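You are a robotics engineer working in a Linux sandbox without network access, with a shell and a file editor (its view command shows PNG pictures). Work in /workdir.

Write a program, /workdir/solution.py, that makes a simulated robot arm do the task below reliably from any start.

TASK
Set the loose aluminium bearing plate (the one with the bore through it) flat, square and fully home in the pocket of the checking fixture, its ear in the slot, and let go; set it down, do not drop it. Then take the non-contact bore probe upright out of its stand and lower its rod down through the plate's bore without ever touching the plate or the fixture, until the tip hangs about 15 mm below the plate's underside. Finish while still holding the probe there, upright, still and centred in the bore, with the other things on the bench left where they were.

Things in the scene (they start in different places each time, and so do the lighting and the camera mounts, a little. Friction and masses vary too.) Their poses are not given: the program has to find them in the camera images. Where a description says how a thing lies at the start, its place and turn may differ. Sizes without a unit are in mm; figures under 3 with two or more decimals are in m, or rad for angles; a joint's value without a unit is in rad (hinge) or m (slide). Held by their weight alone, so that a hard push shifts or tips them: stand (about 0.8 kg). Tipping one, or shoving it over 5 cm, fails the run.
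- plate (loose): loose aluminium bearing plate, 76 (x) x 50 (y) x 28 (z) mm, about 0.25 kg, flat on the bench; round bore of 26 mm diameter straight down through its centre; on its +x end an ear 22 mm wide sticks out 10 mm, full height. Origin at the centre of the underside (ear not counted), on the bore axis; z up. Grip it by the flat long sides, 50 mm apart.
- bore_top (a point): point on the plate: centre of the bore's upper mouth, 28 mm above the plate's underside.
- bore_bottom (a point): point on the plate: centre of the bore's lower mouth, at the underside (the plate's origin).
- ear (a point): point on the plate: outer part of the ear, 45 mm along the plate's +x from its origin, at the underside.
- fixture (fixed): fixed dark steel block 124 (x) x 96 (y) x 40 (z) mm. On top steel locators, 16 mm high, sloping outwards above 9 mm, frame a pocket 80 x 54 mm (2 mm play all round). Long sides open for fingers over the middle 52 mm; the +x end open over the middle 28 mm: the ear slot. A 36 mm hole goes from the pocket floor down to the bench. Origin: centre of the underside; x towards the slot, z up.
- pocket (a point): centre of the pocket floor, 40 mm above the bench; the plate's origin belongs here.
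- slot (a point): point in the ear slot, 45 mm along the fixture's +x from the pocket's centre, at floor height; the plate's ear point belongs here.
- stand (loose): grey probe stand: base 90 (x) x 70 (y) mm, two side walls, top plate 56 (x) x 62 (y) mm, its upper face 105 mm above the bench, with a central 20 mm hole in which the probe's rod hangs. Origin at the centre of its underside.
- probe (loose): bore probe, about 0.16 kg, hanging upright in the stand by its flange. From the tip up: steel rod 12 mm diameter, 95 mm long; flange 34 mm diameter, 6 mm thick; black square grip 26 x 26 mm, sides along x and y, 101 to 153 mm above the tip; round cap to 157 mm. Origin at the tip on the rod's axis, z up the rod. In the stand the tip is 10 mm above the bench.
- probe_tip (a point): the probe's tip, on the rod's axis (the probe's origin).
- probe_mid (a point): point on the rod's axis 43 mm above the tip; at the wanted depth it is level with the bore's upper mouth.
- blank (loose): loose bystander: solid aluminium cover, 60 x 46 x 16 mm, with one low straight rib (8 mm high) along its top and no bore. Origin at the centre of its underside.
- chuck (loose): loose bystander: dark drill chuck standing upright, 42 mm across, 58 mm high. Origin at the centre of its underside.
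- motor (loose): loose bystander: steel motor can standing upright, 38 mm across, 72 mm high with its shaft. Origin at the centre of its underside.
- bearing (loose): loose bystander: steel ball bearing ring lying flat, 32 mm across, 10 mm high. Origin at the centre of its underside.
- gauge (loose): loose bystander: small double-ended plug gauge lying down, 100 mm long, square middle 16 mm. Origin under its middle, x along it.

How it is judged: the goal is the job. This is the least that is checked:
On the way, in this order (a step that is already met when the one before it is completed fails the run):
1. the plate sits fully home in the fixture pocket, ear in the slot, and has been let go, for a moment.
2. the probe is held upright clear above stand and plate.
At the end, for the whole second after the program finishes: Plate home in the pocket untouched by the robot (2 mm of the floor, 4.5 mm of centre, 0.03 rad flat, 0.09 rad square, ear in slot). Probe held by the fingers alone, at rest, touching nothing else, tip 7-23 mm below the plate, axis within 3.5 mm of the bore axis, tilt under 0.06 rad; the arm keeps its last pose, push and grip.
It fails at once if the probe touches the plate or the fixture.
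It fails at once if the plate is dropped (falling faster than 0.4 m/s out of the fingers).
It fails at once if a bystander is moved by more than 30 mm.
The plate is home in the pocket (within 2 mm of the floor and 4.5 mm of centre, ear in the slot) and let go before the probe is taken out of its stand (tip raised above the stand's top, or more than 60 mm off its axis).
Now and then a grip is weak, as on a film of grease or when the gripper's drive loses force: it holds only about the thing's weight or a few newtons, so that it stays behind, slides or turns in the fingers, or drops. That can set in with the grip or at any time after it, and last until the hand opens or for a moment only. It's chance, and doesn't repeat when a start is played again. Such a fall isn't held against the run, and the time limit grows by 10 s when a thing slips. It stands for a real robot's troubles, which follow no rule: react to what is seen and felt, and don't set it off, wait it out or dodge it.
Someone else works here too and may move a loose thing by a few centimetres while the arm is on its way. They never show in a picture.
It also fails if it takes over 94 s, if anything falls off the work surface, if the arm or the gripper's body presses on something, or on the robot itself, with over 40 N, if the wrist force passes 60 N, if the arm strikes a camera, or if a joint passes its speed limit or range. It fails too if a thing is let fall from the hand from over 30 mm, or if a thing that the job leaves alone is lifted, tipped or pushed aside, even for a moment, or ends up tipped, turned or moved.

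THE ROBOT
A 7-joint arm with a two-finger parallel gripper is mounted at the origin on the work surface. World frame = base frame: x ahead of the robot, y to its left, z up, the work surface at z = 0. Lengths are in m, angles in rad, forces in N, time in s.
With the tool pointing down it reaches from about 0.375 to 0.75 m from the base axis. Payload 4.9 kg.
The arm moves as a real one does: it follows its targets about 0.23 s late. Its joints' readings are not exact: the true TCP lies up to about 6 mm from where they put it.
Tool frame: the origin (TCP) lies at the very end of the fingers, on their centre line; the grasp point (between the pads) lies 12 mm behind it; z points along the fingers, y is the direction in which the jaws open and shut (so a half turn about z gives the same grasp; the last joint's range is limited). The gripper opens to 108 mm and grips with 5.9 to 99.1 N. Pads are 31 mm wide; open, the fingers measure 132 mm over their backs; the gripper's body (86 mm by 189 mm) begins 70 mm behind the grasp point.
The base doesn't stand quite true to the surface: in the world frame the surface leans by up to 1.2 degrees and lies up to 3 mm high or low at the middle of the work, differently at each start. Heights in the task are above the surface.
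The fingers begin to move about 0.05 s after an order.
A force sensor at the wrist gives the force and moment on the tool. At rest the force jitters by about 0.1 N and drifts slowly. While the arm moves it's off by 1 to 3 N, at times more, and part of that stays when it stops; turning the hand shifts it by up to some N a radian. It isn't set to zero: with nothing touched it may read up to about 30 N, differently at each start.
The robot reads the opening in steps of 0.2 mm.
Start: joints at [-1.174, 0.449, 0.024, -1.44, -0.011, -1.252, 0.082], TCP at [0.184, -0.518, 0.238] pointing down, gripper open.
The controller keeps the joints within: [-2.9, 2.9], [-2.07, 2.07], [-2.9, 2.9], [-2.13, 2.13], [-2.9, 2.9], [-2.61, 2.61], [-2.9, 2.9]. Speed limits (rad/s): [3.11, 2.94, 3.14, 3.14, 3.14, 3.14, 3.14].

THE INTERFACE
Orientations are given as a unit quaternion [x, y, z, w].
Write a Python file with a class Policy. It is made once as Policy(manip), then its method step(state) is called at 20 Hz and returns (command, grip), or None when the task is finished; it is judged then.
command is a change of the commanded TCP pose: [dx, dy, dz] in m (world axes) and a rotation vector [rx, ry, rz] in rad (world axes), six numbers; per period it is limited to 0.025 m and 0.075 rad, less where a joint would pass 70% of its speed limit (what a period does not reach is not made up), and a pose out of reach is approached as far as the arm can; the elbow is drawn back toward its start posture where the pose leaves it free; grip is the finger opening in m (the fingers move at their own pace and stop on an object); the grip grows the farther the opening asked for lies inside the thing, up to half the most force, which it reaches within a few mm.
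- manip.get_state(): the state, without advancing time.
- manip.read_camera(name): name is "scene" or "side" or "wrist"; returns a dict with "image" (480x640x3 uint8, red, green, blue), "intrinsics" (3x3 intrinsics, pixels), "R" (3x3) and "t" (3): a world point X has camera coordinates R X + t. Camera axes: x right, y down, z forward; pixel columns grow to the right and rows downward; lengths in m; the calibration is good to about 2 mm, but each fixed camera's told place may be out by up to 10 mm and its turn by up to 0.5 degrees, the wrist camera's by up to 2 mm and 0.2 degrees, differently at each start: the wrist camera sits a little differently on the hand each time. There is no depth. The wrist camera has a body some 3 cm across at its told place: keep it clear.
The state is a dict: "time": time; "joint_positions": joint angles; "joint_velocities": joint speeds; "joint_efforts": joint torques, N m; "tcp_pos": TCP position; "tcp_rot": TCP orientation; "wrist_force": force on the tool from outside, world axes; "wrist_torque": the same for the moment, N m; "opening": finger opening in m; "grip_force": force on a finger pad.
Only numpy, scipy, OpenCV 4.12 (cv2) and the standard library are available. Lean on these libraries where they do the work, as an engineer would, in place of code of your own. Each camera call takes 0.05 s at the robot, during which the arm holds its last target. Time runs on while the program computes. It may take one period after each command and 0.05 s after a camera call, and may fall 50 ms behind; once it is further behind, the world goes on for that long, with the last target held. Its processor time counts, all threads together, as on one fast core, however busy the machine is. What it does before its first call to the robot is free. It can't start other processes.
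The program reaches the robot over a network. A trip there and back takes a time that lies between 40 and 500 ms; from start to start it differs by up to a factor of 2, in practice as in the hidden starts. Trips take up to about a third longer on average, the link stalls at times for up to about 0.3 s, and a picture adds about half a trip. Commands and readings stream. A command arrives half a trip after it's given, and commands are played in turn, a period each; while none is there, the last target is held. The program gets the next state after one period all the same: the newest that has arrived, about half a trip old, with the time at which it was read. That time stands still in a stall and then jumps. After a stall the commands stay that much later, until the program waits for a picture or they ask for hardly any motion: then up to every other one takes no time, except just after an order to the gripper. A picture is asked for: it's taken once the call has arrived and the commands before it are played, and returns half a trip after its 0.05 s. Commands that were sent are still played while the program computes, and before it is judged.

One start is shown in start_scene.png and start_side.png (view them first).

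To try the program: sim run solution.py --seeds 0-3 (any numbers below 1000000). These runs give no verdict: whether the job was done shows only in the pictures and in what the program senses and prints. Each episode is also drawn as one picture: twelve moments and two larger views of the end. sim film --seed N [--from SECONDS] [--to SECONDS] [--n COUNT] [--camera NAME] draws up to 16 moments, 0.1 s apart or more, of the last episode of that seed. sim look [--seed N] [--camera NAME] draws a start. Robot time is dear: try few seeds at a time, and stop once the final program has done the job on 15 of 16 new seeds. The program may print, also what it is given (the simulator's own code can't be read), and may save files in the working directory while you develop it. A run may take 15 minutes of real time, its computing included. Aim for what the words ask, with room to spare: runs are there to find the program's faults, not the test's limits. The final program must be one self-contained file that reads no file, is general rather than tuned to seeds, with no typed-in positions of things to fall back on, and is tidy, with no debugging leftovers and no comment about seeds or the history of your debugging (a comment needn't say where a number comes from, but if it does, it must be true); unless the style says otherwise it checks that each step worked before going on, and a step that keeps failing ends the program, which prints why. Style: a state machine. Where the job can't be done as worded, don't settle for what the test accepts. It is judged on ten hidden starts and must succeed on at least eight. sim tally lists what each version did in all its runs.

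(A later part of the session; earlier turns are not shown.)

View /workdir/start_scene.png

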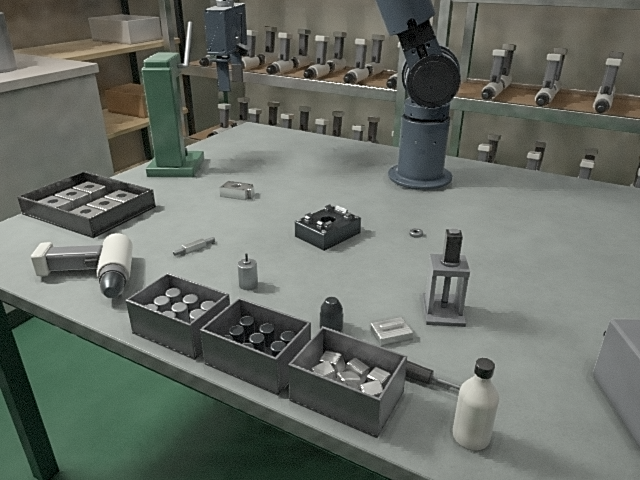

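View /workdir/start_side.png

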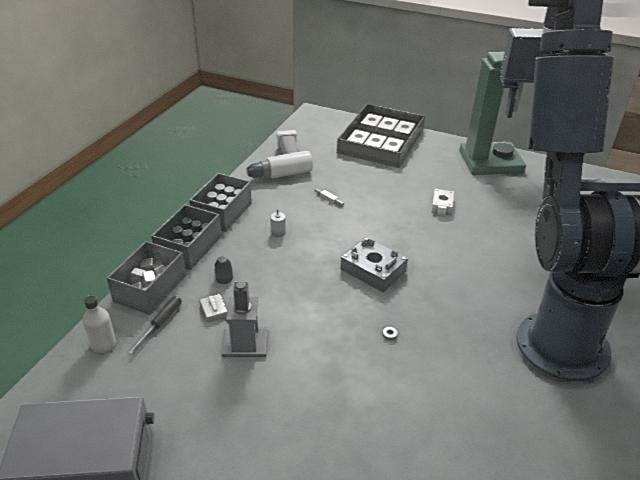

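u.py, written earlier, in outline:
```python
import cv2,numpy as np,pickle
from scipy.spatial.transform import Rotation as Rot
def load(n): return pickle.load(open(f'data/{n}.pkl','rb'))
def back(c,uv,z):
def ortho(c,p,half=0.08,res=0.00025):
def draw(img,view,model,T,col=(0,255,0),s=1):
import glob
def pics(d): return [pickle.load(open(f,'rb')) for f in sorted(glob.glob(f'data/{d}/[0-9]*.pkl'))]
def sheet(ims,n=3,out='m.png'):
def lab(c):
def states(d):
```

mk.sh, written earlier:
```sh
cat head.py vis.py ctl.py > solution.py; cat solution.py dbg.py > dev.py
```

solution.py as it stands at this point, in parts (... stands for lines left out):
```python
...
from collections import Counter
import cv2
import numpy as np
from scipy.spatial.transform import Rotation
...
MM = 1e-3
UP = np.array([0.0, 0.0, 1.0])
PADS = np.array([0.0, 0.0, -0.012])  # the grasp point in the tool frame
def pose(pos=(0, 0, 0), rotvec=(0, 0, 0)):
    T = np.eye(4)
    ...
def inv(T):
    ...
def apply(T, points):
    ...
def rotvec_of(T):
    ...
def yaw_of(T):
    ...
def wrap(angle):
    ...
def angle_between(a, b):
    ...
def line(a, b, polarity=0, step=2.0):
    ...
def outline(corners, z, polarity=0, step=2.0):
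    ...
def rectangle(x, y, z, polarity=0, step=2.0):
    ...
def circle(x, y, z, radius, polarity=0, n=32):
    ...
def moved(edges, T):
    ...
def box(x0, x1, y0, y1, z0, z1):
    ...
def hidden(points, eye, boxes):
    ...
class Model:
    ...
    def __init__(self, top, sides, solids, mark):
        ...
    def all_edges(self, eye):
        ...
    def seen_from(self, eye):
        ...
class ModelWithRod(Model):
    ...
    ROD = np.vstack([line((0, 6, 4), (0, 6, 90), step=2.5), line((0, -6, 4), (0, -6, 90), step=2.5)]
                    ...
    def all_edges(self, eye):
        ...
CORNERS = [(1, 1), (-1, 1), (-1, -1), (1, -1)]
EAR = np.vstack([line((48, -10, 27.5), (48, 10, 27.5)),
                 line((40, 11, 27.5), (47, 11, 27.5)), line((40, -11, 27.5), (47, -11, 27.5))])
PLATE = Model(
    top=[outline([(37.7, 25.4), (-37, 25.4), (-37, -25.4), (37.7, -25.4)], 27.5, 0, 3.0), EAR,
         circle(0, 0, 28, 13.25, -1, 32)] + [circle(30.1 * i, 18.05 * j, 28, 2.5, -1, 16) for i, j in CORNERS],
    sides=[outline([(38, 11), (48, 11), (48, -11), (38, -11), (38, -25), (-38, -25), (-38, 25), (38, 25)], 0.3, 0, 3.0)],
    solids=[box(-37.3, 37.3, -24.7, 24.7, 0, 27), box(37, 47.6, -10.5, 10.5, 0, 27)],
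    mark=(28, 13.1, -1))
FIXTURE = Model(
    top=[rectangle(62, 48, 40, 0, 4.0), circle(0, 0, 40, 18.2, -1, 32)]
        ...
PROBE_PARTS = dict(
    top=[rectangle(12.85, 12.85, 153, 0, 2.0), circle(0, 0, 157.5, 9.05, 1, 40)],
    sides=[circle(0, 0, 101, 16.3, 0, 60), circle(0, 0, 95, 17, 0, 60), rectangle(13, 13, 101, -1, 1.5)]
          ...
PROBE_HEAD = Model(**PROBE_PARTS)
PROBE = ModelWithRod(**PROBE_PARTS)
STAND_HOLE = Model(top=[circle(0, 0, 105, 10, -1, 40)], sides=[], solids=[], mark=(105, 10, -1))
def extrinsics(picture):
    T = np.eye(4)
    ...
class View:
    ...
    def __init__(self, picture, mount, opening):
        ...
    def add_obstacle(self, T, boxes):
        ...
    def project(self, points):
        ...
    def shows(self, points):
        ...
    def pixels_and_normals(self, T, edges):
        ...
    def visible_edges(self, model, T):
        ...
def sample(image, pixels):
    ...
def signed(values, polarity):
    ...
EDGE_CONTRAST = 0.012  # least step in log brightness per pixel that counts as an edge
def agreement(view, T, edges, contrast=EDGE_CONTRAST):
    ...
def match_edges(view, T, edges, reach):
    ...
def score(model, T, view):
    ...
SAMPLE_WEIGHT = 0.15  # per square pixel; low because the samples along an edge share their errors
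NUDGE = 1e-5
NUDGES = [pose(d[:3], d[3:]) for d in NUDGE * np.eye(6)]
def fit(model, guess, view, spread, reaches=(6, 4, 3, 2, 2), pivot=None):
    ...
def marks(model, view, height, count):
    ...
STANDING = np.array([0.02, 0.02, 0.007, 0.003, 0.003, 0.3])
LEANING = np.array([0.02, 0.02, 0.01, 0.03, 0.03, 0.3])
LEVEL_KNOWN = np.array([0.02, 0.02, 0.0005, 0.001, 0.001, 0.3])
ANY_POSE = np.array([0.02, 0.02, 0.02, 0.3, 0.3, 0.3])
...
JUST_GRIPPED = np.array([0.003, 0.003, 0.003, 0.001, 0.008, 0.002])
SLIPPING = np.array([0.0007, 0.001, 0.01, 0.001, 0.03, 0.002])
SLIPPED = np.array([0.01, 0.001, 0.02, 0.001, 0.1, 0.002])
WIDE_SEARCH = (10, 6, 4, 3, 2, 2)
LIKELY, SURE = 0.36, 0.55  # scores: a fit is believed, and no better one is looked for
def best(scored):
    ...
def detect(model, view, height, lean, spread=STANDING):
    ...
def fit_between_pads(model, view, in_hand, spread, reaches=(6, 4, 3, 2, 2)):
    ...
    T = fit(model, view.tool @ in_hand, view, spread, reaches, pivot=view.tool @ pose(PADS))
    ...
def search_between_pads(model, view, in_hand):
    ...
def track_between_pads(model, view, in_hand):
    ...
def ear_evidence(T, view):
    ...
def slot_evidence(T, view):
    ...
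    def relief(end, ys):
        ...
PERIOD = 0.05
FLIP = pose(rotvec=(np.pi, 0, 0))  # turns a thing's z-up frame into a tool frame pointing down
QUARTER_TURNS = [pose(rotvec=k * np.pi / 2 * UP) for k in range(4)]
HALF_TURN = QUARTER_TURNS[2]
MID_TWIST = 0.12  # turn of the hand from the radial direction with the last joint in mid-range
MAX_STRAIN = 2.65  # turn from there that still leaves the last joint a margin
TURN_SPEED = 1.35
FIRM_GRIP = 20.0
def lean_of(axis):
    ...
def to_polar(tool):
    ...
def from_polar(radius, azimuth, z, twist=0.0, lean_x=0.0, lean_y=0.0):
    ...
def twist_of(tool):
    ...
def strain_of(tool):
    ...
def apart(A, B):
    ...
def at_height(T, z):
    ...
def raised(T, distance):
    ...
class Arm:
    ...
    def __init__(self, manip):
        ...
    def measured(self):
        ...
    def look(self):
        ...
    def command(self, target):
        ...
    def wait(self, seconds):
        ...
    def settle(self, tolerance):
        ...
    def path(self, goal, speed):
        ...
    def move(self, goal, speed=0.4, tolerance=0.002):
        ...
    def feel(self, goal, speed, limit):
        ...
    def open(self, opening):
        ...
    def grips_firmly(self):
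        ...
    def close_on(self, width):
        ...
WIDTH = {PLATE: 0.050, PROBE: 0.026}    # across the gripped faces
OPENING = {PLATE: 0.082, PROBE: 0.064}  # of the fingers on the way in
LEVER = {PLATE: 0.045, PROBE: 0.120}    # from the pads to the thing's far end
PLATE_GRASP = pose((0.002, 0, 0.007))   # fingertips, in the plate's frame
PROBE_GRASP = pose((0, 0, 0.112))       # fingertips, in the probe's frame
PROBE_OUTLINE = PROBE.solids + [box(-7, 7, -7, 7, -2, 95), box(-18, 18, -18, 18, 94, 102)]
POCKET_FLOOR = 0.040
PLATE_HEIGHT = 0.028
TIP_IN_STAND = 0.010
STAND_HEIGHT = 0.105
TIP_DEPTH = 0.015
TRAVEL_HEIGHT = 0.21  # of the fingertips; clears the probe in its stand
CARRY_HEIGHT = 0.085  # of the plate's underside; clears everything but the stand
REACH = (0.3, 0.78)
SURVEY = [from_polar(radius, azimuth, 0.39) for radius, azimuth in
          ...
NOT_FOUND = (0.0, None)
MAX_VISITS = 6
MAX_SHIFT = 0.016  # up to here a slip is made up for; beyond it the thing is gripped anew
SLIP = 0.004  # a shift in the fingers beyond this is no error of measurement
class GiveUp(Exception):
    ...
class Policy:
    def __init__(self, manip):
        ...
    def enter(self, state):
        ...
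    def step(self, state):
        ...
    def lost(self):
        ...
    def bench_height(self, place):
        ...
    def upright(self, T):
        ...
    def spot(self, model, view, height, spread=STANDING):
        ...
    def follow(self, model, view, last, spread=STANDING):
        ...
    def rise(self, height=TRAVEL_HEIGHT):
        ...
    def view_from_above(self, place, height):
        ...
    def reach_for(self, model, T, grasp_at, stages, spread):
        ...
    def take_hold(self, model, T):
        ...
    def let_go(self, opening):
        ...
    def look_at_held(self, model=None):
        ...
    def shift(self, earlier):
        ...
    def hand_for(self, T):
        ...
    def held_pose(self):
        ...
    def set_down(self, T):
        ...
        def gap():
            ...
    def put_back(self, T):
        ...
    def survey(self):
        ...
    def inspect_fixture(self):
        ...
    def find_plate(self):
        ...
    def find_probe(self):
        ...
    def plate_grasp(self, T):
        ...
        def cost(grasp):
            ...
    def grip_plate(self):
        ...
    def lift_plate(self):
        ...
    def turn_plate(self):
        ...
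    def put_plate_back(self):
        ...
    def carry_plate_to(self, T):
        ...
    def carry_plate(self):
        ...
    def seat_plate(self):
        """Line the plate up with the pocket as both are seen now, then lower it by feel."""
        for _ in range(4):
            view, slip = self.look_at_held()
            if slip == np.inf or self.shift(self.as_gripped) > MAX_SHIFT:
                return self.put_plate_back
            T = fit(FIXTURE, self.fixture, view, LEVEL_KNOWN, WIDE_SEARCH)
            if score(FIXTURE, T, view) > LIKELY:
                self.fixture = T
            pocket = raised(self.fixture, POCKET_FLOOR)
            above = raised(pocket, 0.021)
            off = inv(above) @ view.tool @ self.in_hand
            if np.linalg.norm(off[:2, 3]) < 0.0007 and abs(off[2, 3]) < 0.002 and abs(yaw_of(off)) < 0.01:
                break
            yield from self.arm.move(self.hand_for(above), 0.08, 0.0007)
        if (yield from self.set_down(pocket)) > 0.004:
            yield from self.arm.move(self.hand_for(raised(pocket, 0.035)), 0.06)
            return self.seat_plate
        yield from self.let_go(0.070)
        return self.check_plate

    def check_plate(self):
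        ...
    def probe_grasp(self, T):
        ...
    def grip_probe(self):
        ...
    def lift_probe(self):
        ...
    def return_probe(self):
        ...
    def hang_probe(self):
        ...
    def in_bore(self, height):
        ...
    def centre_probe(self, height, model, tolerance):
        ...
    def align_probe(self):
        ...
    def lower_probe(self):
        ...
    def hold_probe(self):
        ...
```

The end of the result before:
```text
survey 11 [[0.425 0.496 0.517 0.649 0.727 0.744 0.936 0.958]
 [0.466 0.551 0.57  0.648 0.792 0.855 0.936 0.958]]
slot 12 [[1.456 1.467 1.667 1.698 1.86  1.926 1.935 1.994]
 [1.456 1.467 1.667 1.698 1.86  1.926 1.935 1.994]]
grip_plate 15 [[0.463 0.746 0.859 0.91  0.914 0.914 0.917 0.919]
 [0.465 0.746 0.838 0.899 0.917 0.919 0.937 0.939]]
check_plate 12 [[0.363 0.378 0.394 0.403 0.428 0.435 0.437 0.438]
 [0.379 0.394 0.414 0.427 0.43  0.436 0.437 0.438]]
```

```bash
cd /workdir; python3 - <<'E'
s=open('ctl.py').read()
a="""0.035)), 0.06)
            return self.seat_plate
"""
assert a in s
s=s.replace(a,"""0.035)), 0.06)
            return self.seat_plate if self.visits[self.seat_plate] % 2 else self.put_plate_back
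""")
open('ctl.py','w').write(s)
E
sh mk.sh; (cat dev.py inj.py; echo "MODE='bench'") > i1.py; (cat dev.py inj.py; echo "MODE='askew'") > i2.py; sim run i1.py --seeds 15; sim run i2.py --seeds 16
```

```text
seed 15: ran (92.4 s, 0.97 s of it while the program computed)
  peaks (forces smoothed over 0.04 s; joint_speed as a share of its limit): {'wrist_N': 15.44, 'joint_speed': 0.3}
  printed:
    data/r019
    survey@0 inspect_fixture@7 grip_plate@9 lift_plate@17 carry_plate@18 [WEAK 20.0 gf 0.0] find_plate@22 grip_plate@24 lift_plate@33 carry_plate@34 seat_plate@39 [contact 0.4] check_plate@45 grip_probe@46 lift_probe@53 align_probe@56 lower_probe@60 hold_probe@63 return_probe@63 hang_probe@70 [contact -0.2] grip_probe@76 lift_probe@80 align_probe@84 lower_probe@88 hold_probe@90 Done: the plate is home and the probe is held centred in its bore.
    tip [ -0.19   0.04 -15.31] tilt [0.3  0.29] plate in pocket [ 0.15 -0.04 39.73] 0.001
seed 15 drawn, picture: /workdir/pics/film_22_15.png
1 run
seed 16: ran (81.0 s, 1.0 s of it while the program computed)
  peaks (forces smoothed over 0.04 s; joint_speed as a share of its limit): {'wrist_N': 22.85, 'joint_speed': 0.41}; upsets: ['plate was moved 20 mm at 10.5 s']
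  printed:
    data/r020
    survey@0 inspect_fixture@6 grip_plate@8 lift_plate@16 carry_plate@17 seat_plate@21 check_plate@24 grip_plate@26 lift_plate@32 turn_plate@33 put_plate_back@35 [contact 2.1] grip_plate@37 grip_plate@41 lift_plate@51 carry_plate@52 seat_plate@54 [contact 0.9] check_plate@60 grip_probe@61 lift_probe@68 align_probe@71 [slip 3.4] lower_probe@77 hold_probe@79 Done: the plate is home and the probe is held centred in its bore.
    tip [ -0.04  -0.28 -14.87] tilt [-0.34  0.03] plate in pocket [ 0.22  0.04 39.75] -0.002
seed 16 drawn, picture: /workdir/pics/film_23_16.png
1 run
```

```bash
cd /workdir; grep -A48 -m1 'check_plate' data/r020/log.txt | cut -c1-120; grep -A32 -m1 'align_probe' data/r020/log.txt | cut -c1-120;  grep -A22 -m1 'return_probe' data/r019/log.txt | cut -c1-120; python3 -c "
from u import *
P=pics('r020');sheet(map(lab,P[9:18]))"
```

View /workdir/m.png

```text
24.2 check_plate
    #11 plate 0.36 W [566.95 -48.96  44.42] yaw -0.025 n [4.21 1.71] H [-13.95   0.25 111.84] [ 7.03 -0.22]
    #11 plate 0.41 W [569.79 -49.    41.09] yaw 3.105 n [4.05 1.55] H [-11.12   0.2  115.19] [ 6.88 -0.04]
25.6 grip_plate
    #12 plate 0.58 W [575.32 -49.75  50.2 ] yaw 3.117 n [-162.47   35.57] H [ 7.23  0.52 33.61] [-166.53  -28.23]
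    #13 plate 0.70 W [577.44 -50.58  52.5 ] yaw 3.121 n [-219.03   68.05] H [4.4  0.69 5.37] [-58.16 -31.21]
    #14 plate 0.50 W [575.93 -49.24  52.73] yaw 3.117 n [-163.47   35.36] H [ 2.98 -0.52  4.68] [-0.63 -0.  ]
32.4 lift_plate
    #15 plate 0.49 W [578.01 -50.34  63.57] yaw 3.122 n [-236.56   66.84] H [ 3.47 -0.55  5.36] [-20.86  -0.  ]
    #15 plate 0.28 W [578.31 -50.68  59.85] yaw 3.121 n [-213.02   66.37] H [ 2.96 -0.45  9.07] [ 3.31 -0.01]
    #15 plate 0.20 W [579.85 -51.29  52.32] yaw 3.121 n [-214.2    66.39] H [ 2.83 -0.35 16.78] [ 2.09 -0.01]
    #15 plate 0.62 W [578.85 -50.42  63.06] yaw 3.125 n [-274.65   67.55] H [ 4.18 -0.53  6.04] [-60.26  -0.03]
    #15 plate 0.62 W [578.88 -50.42  63.05] yaw 3.125 n [-275.78   67.57] H [ 4.2  -0.53  6.06] [-61.43  -0.03]
    #15 plate 0.62 W [578.81 -50.42  63.15] yaw 3.124 n [-272.18   67.51] H [ 4.17 -0.53  5.95] [-57.69  -0.03]
   slip 2.7
33.4 turn_plate
34.9 put_plate_back
37.5 grip_plate
    #16 plate 0.76 W [575.95 -49.89  52.68] yaw 2.512 n [-229.29   50.28] H [ -0.44   0.08 136.68] [ -1.15 -20.89]
41.1 grip_plate
    #17 plate 0.93 W [574.55 -52.32  52.7 ] yaw -0.635 n [-169.22  168.22] H [ -1.86   2.87 136.4 ] [ -19.31 -134.2 ]
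    #18 plate 0.80 W [574.87 -52.21  52.7 ] yaw -0.633 n [-167.07  175.39] H [-2.17 -0.19 42.41] [-2.07 -7.54]
    #19 plate 0.80 W [575.03 -51.98  52.2 ] yaw -0.634 n [-173.5   166.72] H [-2.36 -0.54  7.65] [ 0.47 11.21]
    #20 plate 0.75 W [574.7  -51.73  51.93] yaw -0.633 n [-167.04  175.58] H [-2.4  -0.4   7.38] [-0.23  0.01]
51.3 lift_plate
    #21 plate 0.72 W [575.09 -52.1   63.93] yaw -0.634 n [-174.02  167.35] H [-2.41 -0.42  7.45] [-0.74  0.02]
    #21 plate 0.66 W [575.09 -52.18  62.75] yaw -0.634 n [-173.81  167.2 ] H [-2.64 -0.39  8.6 ] [-0.48  0.01]
    #21 plate 0.18 W [577.09 -54.41  51.78] yaw -0.634 n [-173.15  166.72] H [-2.41 -0.14 19.97] [0.35 0.01]
   slip 0.1
52.3 carry_plate
54.2 seat_plate
    #22 plate 0.77 W [567.12 -49.8   88.95] yaw -0.130 n [-5.29  3.47] H [-2.32 -0.38  7.4 ] [-8.68  0.03]
    #22 plate 0.72 W [566.99 -49.77  88.5 ] yaw -0.130 n [0.68 2.7 ] H [-2.45 -0.4   7.84] [-2.66  0.02]
    #22 plate 0.11 W [566.93 -49.93  77.06] yaw -0.130 n [3.97 2.28] H [-2.45 -0.26 19.29] [0.65 0.01]
   slip 0.4
    #22 fix 0.83 W [566.86 -49.71   3.45] yaw -0.128 n [4.38 1.65] H [-2.34 -0.67 92.9 ] [1.14 0.59]
    #23 plate 0.78 W [566.67 -49.78  64.65] yaw -0.128 n [4.35 1.76] H [-2.31 -0.37  7.38] [-8.92  0.04]
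    #23 plate 0.74 W [566.52 -49.77  63.95] yaw -0.128 n [4.78 1.71] H [-2.44 -0.37  8.09] [-8.49  0.04]
    #23 plate 0.14 W [566.63 -49.78  52.61] yaw -0.128 n [3.99 1.82] H [-2.19 -0.39 19.42] [-9.29  0.03]
   slip 0.0
    #23 fix 0.82 W [566.89 -49.64   3.35] yaw -0.129 n [4.39 1.65] H [-1.31 -0.68 68.67] [-8.87  0.15]
59.6 check_plate
    #24 plate 0.84 W [567.2  -49.66  43.05] yaw -0.129 n [4.27 1.99] H [-2.08 -0.77 97.63] [-9.29 -0.08]
60.9 grip_probe
    #25 head 0.64 W [ 535.24 -444.44   15.01] yaw 3.060 n [4.1  1.27] H [ -1.44  -0.77 247.45] [0.55 0.35]
    #26 head 0.62 W [ 535.42 -444.5    15.61] yaw 3.071 n [4.47 1.12] H [ -0.    -0.66 177.26] [1.13 0.41]
    #27 head 0.49 W [ 535.66 -444.75   16.4 ] yaw 3.074 n [4.83 1.81] H [  0.03  -0.26 112.07] [ 1.16 -0.89]
    #27 head 0.49 W [ 536.02 -444.89   16.7 ] yaw -1.638 n [4.26 2.31] H [  0.39  -0.15 111.77] [ 0.57 -1.34]
    #27 head 0.19 W [ 531.7  -466.52   15.54] yaw -1.673 n [4.25 1.5 ] H [ -2.38  21.73 112.97] [ 0.61 -0.53]
70.8 align_probe
    #31 probe 0.51 W [567.82 -50.8  146.28] yaw -1.701 n [4.7  2.31] H [ -1.35  -0.24 111.27] [10.34 -0.43]
    #31 probe 0.45 W [566.77 -50.6  142.23] yaw -1.701 n [11.06  1.36] H [ -2.44  -0.32 115.31] [16.77 -0.31]
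    #31 probe 0.32 W [565.31 -50.3  134.73] yaw -1.701 n [21.81 -0.16] H [ -3.97  -0.44 122.8 ] [27.64 -0.19]
    #31 probe 0.54 W [568.45 -51.22 148.79] yaw -1.701 n [8.33 1.74] H [ -0.66   0.1  108.77] [14.02 -0.33]
    #31 probe 0.43 W [565.5  -50.17 136.52] yaw -1.701 n [-10.11   4.  ] H [ -3.8   -0.59 121.01] [-4.56 -0.18]
    #31 probe 0.38 W [566.99 -50.84 144.08] yaw -1.701 n [28.55 -1.  ] H [ -2.19  -0.1  113.47] [34.42 -0.23]
   slip 0.4
    #31 plate 0.89 W [566.97 -49.69  43.08] yaw -0.129 n [4.28 2.03] H [ -2.96  -1.49 214.46] [ 9.96 -0.09]
    #32 probe 0.53 W [567.39 -50.    91.81] yaw -1.699 n [3.64 2.39] H [ -1.15  -0.04 110.78] [10.15 -0.68]
    #32 probe 0.47 W [566.24 -49.89  87.19] yaw -1.699 n [11.08  1.26] H [ -2.34  -0.02 115.39] [17.67 -0.51]
    #32 probe 0.30 W [568.11 -50.61  80.41] yaw -1.699 n [-3.72  3.17] H [ -0.43   0.45 122.18] [ 2.75 -0.51]
    #32 probe 0.58 W [568.02 -50.45  94.44] yaw -1.699 n [7.54 1.83] H [ -0.45   0.33 108.16] [14.08 -0.62]
    #32 probe 0.44 W [566.07 -49.71  85.75] yaw -1.699 n [-13.54   4.4 ] H [ -2.54  -0.17 116.83] [-7.15 -0.46]
    #32 probe 0.41 W [565.33 -49.67  84.29] yaw -1.699 n [23.92 -0.47] H [ -3.28  -0.12 118.29] [30.63 -0.45]
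   slip 3.4
    #32 plate 0.89 W [567.11 -49.69  43.11] yaw -0.127 n [4.28 2.07] H [ -1.8   -0.42 159.48] [10.82 -0.44]
    #33 probe 0.59 W [567.28 -49.85  91.11] yaw -1.698 n [5.71 2.17] H [ -0.42   0.4  108.04] [14.65 -0.79]
    #33 probe 0.44 W [566.19 -49.65  86.58] yaw -1.698 n [13.41  0.97] H [ -1.57   0.32 112.55] [22.44 -0.58]
    #33 probe 0.29 W [568.21 -50.37  80.44] yaw -1.698 n [-2.63  3.08] H [  0.47   0.77 118.71] [ 6.26 -0.64]
   slip 0.2
    #33 plate 0.88 W [567.11 -49.69  43.13] yaw -0.127 n [4.28 2.11] H [ -1.05   0.16 156.01] [13.24 -0.55]
76.7 lower_probe
    #34 head 0.60 W [567.49 -49.73  28.21] yaw -1.698 n [1.2  2.53] H [ -0.16   0.18 108.34] [12.21 -0.81]
    #34 head 0.31 W [570.09 -50.02  23.49] yaw -1.698 n [-17.59   4.93] H [  2.41   0.13 113.09] [-6.74 -0.8 ]
    #34 head 0.15 W [565.15 -49.75  17.73] yaw -1.698 n [19.01  0.23] H [ -2.6    0.48 118.79] [30.16 -0.79]
   slip 0.4
    #34 plate 0.87 W [567.19 -49.61  43.14] yaw -0.131 n [4.26 2.11] H [-0.31  0.13 93.4 ] [15.3  -0.79]
79.1 hold_probe
62.7 return_probe
    #29 probe 0.58 W [498.49 313.67 148.15] yaw 0.519 n [  4.34 -12.34] H [ -0.51  -2.24 111.94] [ 4.89 -0.01]
    #29 probe 0.31 W [497.29 313.42 143.37] yaw 0.519 n [12.21 -7.9 ] H [ -1.71  -2.56 116.71] [13.93  0.04]
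    #29 probe 0.13 W [499.1  313.98 136.42] yaw 0.519 n [  0.06 -14.78] H [  0.09  -2.06 123.67] [-0.04 -0.02]
   slip 0.2
    #29 hole 0.89 W [497.09 316.05   2.84] yaw 0.520 n [  3.27 -13.53] H [ -1.6   -3.13 257.27] [3.37 0.49]
70.2 hang_probe
76.3 grip_probe
    #30 head 0.69 W [497.28 315.95  12.14] yaw 0.520 n [  3.5  -13.27] H [  0.22  -2.01 178.01] [ 0.3  -0.09]
    #31 head 0.65 W [497.58 315.93  12.79] yaw 0.522 n [  3.79 -12.79] H [  0.16  -1.97 112.25] [ 0.83 -0.21]
    #32 head 0.76 W [497.4  316.16  12.66] yaw 0.520 n [  4.1  -12.85] H [  0.21  -2.25 111.54] [0.93 0.01]
80.5 lift_probe
    #33 head 0.69 W [496.96 315.7   27.44] yaw 0.520 n [  6.17 -11.67] H [ -0.22  -2.23 111.27] [4.28 0.01]
    #33 head 0.31 W [498.26 316.35  23.16] yaw 0.520 n [ -3.5  -17.21] H [  1.21  -2.09 115.55] [-6.87  0.02]
    #33 head 0.18 W [497.11 315.94  16.26] yaw 0.520 n [  4.63 -12.54] H [ -0.03  -2.21 122.45] [ 2.51 -0.  ]
   slip 0.4
    #34 probe 0.56 W [497.25 314.01 142.06] yaw 0.520 n [  7.11 -11.23] H [ -0.3   -2.19 111.3 ] [4.94 0.01]
    #34 probe 0.32 W [496.18 313.88 137.69] yaw 0.520 n [13.64 -7.52] H [ -1.31  -2.54 115.67] [12.44  0.03]
    #34 probe 0.13 W [498.77 314.83 130.3 ] yaw 0.519 n [ -4.04 -17.58] H [  1.38  -1.99 123.07] [-7.9  -0.01]
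   slip 0.5
83.7 align_probe
    #35 probe 0.60 W [659.2  105.5  142.64] yaw -0.367 n [  4.28 -13.58] H [ -0.52  -2.18 111.47] [6.17 0.  ]
    #35 probe 0.44 W [658.62 105.75 139.32] yaw -0.367 n [  8.67 -15.36] H [ -1.14  -2.18 114.79] [10.9   0.09]
```

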